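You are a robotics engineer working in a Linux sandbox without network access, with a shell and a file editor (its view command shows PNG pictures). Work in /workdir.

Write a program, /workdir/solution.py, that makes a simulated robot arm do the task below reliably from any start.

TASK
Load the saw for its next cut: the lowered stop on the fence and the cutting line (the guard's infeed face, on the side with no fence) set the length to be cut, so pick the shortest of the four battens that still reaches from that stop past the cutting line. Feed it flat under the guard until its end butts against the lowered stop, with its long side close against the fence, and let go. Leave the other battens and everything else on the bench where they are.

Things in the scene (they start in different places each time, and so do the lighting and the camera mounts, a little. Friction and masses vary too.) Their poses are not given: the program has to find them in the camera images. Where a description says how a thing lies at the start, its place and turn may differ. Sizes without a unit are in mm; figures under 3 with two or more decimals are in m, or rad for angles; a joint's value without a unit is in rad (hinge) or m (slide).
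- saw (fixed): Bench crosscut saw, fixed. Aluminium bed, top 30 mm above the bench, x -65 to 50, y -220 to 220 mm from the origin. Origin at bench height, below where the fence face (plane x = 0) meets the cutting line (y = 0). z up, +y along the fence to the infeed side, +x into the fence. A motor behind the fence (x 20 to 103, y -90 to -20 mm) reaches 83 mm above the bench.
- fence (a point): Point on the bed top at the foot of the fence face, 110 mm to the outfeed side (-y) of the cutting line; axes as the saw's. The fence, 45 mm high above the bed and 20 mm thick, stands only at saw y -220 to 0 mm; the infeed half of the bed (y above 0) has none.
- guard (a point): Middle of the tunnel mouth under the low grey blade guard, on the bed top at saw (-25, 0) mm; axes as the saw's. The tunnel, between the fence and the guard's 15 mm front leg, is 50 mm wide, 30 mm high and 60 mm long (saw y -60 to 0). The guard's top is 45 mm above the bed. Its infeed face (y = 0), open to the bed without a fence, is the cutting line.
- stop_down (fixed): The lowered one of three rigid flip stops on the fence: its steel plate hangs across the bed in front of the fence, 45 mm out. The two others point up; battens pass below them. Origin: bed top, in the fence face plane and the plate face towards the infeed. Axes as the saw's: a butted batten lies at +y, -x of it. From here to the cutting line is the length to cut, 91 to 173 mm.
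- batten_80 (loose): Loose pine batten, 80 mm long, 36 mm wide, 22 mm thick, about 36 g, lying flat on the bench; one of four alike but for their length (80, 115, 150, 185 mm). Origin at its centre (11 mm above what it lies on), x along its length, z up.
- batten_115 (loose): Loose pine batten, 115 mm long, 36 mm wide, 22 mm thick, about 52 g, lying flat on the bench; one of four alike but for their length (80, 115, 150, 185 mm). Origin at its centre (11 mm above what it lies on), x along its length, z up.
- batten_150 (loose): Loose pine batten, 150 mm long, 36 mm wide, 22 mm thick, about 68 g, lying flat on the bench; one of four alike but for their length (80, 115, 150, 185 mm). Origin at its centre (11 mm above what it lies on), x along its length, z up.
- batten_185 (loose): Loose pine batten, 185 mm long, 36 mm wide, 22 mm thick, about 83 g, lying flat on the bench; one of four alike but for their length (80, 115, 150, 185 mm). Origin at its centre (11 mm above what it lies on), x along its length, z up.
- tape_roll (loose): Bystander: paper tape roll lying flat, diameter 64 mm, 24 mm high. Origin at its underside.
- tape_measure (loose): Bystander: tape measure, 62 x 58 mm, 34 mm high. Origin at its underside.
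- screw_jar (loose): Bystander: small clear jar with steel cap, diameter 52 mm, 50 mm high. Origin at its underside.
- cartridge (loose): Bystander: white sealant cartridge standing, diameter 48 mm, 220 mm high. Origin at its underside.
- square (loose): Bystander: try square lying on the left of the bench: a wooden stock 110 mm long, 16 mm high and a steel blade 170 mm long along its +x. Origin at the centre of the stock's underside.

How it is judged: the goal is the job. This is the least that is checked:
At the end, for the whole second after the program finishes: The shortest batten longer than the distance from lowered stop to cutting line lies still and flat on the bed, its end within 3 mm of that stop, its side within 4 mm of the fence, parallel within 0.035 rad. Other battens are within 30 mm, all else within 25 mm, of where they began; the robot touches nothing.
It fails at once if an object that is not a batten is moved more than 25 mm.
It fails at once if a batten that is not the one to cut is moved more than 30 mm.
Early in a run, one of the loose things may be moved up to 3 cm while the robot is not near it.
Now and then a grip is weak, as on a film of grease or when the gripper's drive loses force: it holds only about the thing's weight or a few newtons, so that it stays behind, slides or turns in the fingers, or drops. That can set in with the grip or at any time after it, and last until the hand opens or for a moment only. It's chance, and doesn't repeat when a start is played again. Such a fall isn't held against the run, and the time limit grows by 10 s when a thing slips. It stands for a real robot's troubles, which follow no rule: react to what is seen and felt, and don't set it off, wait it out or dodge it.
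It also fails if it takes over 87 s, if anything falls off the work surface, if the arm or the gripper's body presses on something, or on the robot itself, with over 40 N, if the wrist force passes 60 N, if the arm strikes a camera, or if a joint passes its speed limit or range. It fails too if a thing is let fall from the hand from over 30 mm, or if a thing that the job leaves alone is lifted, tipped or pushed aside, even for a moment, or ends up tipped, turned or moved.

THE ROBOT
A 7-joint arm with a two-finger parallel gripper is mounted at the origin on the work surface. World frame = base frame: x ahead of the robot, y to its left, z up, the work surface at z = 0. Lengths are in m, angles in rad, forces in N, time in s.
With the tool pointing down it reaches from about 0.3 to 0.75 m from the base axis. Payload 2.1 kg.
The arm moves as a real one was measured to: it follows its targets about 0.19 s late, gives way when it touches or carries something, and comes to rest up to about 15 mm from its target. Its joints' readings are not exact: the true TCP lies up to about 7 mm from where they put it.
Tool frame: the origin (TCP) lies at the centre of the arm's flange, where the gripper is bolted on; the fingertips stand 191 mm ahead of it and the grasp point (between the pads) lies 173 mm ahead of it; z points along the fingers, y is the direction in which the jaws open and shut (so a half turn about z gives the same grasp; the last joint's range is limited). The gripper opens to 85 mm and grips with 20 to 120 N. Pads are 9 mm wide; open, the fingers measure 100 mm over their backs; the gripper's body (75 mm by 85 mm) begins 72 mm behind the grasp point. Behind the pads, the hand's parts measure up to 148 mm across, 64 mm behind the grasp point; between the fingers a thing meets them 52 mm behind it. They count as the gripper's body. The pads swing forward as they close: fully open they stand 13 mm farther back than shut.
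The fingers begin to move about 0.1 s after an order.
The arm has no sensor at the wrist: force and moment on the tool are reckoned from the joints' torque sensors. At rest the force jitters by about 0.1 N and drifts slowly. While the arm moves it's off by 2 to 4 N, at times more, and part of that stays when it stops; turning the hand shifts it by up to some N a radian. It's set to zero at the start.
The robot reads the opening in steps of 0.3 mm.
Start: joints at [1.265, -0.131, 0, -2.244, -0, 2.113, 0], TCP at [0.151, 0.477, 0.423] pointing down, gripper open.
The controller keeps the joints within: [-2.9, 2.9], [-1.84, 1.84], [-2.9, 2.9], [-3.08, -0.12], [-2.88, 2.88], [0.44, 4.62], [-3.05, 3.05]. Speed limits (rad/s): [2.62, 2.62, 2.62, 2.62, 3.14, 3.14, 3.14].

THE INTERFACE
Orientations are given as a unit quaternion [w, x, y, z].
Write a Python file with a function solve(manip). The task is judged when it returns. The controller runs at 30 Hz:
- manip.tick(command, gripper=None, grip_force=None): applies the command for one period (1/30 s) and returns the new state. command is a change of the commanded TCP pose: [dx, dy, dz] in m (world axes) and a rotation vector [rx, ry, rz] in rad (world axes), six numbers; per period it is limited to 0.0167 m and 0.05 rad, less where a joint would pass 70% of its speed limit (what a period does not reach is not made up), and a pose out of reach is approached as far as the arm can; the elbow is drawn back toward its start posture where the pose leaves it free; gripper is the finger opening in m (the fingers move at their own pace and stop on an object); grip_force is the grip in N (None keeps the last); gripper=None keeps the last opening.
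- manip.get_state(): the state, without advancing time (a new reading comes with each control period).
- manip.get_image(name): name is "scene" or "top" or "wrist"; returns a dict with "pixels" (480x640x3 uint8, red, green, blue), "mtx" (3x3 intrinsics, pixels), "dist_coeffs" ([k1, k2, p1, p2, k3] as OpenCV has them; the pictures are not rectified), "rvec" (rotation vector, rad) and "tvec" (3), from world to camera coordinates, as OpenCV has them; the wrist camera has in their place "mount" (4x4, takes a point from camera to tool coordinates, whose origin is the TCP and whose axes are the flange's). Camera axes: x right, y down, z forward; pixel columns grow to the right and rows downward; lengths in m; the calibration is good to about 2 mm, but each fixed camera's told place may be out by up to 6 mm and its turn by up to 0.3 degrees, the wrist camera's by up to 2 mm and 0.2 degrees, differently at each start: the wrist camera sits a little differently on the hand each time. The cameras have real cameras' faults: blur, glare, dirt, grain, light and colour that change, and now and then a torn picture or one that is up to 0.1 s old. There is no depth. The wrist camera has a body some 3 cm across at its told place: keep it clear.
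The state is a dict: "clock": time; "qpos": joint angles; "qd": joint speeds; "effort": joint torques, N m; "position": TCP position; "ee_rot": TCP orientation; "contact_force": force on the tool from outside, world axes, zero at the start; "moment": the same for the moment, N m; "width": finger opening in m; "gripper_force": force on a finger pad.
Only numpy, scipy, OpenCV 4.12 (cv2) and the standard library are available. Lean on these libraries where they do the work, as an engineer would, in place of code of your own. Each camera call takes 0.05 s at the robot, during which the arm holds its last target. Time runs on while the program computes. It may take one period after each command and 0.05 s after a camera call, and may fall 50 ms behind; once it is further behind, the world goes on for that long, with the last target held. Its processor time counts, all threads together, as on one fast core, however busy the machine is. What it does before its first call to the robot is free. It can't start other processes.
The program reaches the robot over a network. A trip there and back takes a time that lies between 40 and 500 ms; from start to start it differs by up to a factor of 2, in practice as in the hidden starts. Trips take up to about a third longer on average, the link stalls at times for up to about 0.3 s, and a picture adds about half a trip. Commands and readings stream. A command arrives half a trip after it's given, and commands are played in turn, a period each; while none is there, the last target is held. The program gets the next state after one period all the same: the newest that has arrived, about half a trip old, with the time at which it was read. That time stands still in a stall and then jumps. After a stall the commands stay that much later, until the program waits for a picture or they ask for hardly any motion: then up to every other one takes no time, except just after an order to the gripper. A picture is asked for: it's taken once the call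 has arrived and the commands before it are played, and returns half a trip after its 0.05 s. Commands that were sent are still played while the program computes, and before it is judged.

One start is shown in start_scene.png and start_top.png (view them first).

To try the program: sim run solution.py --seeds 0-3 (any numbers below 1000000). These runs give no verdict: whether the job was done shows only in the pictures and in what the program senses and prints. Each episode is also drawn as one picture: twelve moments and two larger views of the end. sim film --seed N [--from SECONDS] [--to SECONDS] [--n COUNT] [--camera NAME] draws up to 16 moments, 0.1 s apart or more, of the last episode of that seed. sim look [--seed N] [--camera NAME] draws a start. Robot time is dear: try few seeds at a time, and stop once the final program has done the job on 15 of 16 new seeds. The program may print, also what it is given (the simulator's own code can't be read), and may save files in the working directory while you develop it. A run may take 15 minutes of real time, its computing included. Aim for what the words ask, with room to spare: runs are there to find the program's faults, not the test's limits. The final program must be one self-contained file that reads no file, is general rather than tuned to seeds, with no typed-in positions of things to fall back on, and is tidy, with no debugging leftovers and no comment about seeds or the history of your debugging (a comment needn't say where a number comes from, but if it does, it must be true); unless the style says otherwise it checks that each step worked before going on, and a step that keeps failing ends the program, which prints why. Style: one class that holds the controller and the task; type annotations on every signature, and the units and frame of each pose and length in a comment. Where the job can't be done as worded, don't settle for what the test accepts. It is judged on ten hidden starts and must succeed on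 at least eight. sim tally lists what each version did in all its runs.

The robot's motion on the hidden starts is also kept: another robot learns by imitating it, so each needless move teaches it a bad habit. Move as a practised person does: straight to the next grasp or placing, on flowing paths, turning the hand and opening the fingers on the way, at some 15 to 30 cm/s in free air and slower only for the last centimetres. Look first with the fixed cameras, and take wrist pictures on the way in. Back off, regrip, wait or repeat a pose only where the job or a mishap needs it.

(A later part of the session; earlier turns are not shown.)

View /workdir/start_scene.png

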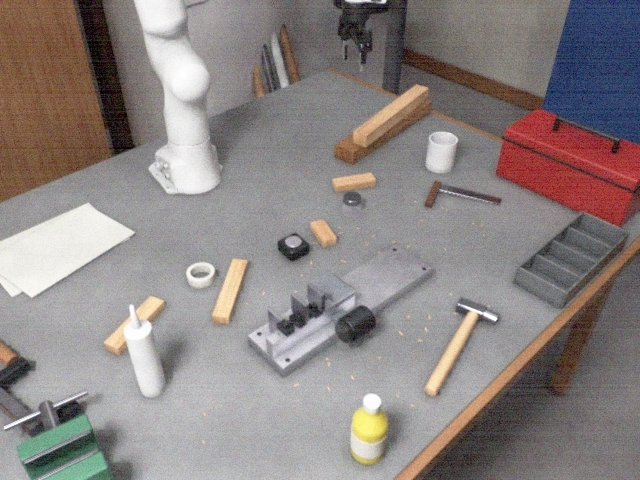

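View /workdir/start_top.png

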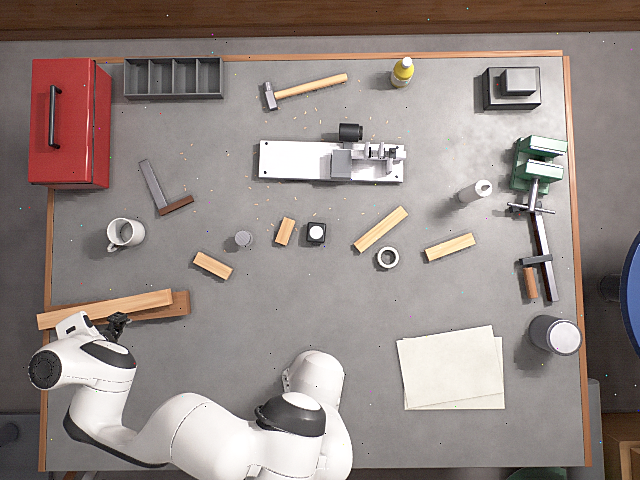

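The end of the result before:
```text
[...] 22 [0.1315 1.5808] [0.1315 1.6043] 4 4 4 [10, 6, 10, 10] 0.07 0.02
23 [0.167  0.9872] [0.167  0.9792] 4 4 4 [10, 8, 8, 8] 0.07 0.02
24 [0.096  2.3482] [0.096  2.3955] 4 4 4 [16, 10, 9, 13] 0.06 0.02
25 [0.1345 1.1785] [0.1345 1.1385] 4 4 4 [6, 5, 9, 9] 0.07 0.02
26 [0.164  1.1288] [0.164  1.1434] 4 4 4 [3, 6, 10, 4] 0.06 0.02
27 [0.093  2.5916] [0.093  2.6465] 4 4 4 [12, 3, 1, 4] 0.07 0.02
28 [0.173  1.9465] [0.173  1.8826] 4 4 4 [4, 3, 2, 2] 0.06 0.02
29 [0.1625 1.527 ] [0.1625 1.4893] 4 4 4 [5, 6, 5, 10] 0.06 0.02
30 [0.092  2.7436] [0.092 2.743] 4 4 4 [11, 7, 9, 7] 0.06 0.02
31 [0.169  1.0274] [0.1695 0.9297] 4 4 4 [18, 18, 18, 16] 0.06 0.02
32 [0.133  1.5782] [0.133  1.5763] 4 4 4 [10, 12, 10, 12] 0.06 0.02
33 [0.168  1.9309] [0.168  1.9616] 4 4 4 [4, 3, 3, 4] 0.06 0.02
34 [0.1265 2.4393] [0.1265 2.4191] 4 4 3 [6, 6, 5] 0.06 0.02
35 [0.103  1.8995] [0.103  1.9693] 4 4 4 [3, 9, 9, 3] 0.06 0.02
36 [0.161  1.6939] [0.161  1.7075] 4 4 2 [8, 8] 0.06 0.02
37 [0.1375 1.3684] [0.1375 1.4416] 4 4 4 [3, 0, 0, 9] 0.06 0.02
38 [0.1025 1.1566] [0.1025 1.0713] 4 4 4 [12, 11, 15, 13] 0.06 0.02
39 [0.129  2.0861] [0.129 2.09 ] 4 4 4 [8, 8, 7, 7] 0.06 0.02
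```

```bash
cd /workdir; cat > dev/tail.py <<'E'

import pickle as _pk, traceback as _tb
class _M:
    def __init__(s,m): s.m=m;s.log=[];s.ims=[];s.notes=[]
    def get_state(s): return s.m.get_state()
    def get_image(s,n):
        i=s.m.get_image(n);s.ims.append((n,i,s.m.get_state()));return i
    def tick(s,c,gripper=None,grip_force=None):
        if 'HOOK' in globals(): gripper=HOOK(s,gripper)
        r=s.m.tick(c,gripper,grip_force);s.log.append((s.j.target,s.j.trim,r,c));return r
def _f(T):
    c=twist_between(np.eye(4),T);return ' '.join('%6.1f'%v for v in c*1e3)
class _J(SawLoader):
    def note(s,name,view,T,share,ref):
        print('%5.1f %-8s'%(s.state['clock'],name),_f(relative(ref,T)),'sh %.2f'%share,np.round(s.state['contact_force'],1))
_fo=fit_outline
def solve(manip):
    global fit_outline
    cv2.setNumThreads(1)
    m=_M(manip);j=m.j=_J(m)
    def fit_outline(view,ch,outl,guess,*a):
        T,sh=_fo(view,ch,outl,guess,*a)
        if 'note' not in SawLoader.__dict__: j.note([f.name for f in _tb.extract_stack() if not f.name.startswith('fit_')][-1][:8]+' '+ch[0],view,T,sh,guess)
        m.notes.append((len(m.ims)-1,project(view,transform(T,outl(relative(T,view['camera'])[:3,3])[:,:3])),view['clear'].copy(),T,guess));return T,sh
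    try: j.run()
    except RuntimeError as e: print('GAVE UP',e)
    except Exception: print(_tb.format_exc())
    i=m.ims[0][1];key='%.5f'%abs(i['tvec'][0]+i['rvec'][1]);print('KEY',key,'cut %.4f'%j.cut,'delay',j.delay,'t %.1f'%j.state['clock'])
    if INSPECT:
        j.held=None;j.opening=.085
        j.move([(pose(z=.06)@j.target,.3),(j.on_bed(-j.cut+.061,.012,.125),.3)]);j.wrist_view()
    _pk.dump(dict(log=m.log,ims=m.ims,notes=m.notes,saw=j.saw,cut=j.cut,length=j.length,delay=j.delay),open(f'/workdir/data/r_{key}.pkl','wb'))
INSPECT=True
E
cat > dev/run.sh <<'E'
cd /workdir; cat solution.py dev/tail.py $2 > dev/_run.py; sim run dev/_run.py --seeds $1 | tee /tmp/o.txt | sed 's/peaks (.*): /peaks /'
python3 - <<'P'
import re,os
for s,k in re.findall(r'seed (\d+): .*?KEY ([\d.]+)',open('/tmp/o.txt').read(),re.S): os.rename(f'data/r_{k}.pkl',f'data/r{s}.pkl')
P
E
cat > dev/show.py <<'E'
import sys;sys.path.insert(0,'.')
from k import *
from solution import *
rows=[]
for s in sys.argv[1:]:
    d=pickle.load(open(f'data/r{s}.pkl','rb'));o=[]
    for k,(n,im,st) in enumerate(d['ims']):
        if n!='wrist':continue
        a=im['pixels'][...,::-1].copy()
        for c,(i,px,cl,*_) in enumerate([x for x in d['notes'] if x[0]==k]):
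            if c==0:cv2.drawContours(a,cv2.findContours(cl,1,1)[0],-1,(255,100,0))
            for p in px: cv2.circle(a,tuple(np.rint(p*8).astype(int)),7,[(0,255,0),(0,0,255),(255,0,255)][c%3],-1,cv2.LINE_AA,3)
        cv2.putText(a,f'{s} t={st["clock"]:.1f}',(5,470),0,.8,(255,255,255),2)
        o.append(cv2.resize(a,(480,360),interpolation=cv2.INTER_AREA))
    o+=[o[0]*0]*(-len(o)%4);rows+=[np.hstack(o[i:i+4]) for i in range(0,len(o),4)]
cv2.imwrite('pics/a.png',np.vstack(rows))
l=d['log'];D=d['delay']-2;H=[kinematics(x[2]['qpos'])[0]@HAND for x in l]
E=np.array([twist_between(l[max(i-D,0)][0],H[i]) for i in range(len(l))])*1e3
P=np.array([relative(d['saw'],h)[:3,3] for h in H])*1e3
V=[np.linalg.norm((kinematics(x[2]['qpos'])[1]@x[2]['qd'])[:3]) for x in l]
plot([('pos saw',np.clip(P,-60,160)),('speed',V),('err mm',np.clip(E[:,:3],-8,8)),('err mrad',np.clip(E[:,3:],-20,20)),('trim',[x[1]*LEVER*1e3 for x in l]),('F',[x[2]['contact_force'] for x in l]),('grip',[[x[2]['width']*1e3,x[2]['gripper_force']] for x in l]),('cmd',[x[3]*LEVER*1e3 for x in l])],fn='pics/b.png',H=150)
E
bash dev/run.sh 3; python3 dev/show.py 3
```

View /workdir/pics/a.png

View /workdir/pics/b.png

```text
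seed 3: ran (20.23 s, 0.15 s of it while the program computed)
  peaks {'wrist_N': 15.41, 'joint_speed': 0.35}
  printed:
      4.7 approach    5.0   -4.6    0.3   -0.1    0.2   -6.8 sh 0.99 [-1.4 -0.3 -0.5]
      9.7 loose       1.5    1.4    0.5    0.0   54.9    8.3 sh 1.00 [-1.  -0.2 -2.7]
      9.7 tight       1.6    1.4    0.3    0.0    0.4    8.4 sh 1.00 [-1.  -0.2 -2.7]
      9.7 saw         2.9   -0.0    1.5    0.6   -0.0  -22.1 sh 1.00 [-1.  -0.2 -2.7]
     12.1 released    1.0    0.4   -1.0   -2.7    3.4   -1.6 sh 0.00 [ 0.1  0.2 -2.4]
     15.6 pushed      9.2    0.5   -1.5    0.3  -12.7    3.5 sh 0.00 [-1.   6.9 -0. ]
     17.2 final       7.5    3.4    0.1   -0.0   -0.0  -18.0 sh 0.80 [ 0.7  0.5 -0.9]
    KEY 2.15796 cut 0.1650 delay 9 t 17.2
seed 3 drawn, picture: /workdir/pics/film_44_3.png
1 run
```

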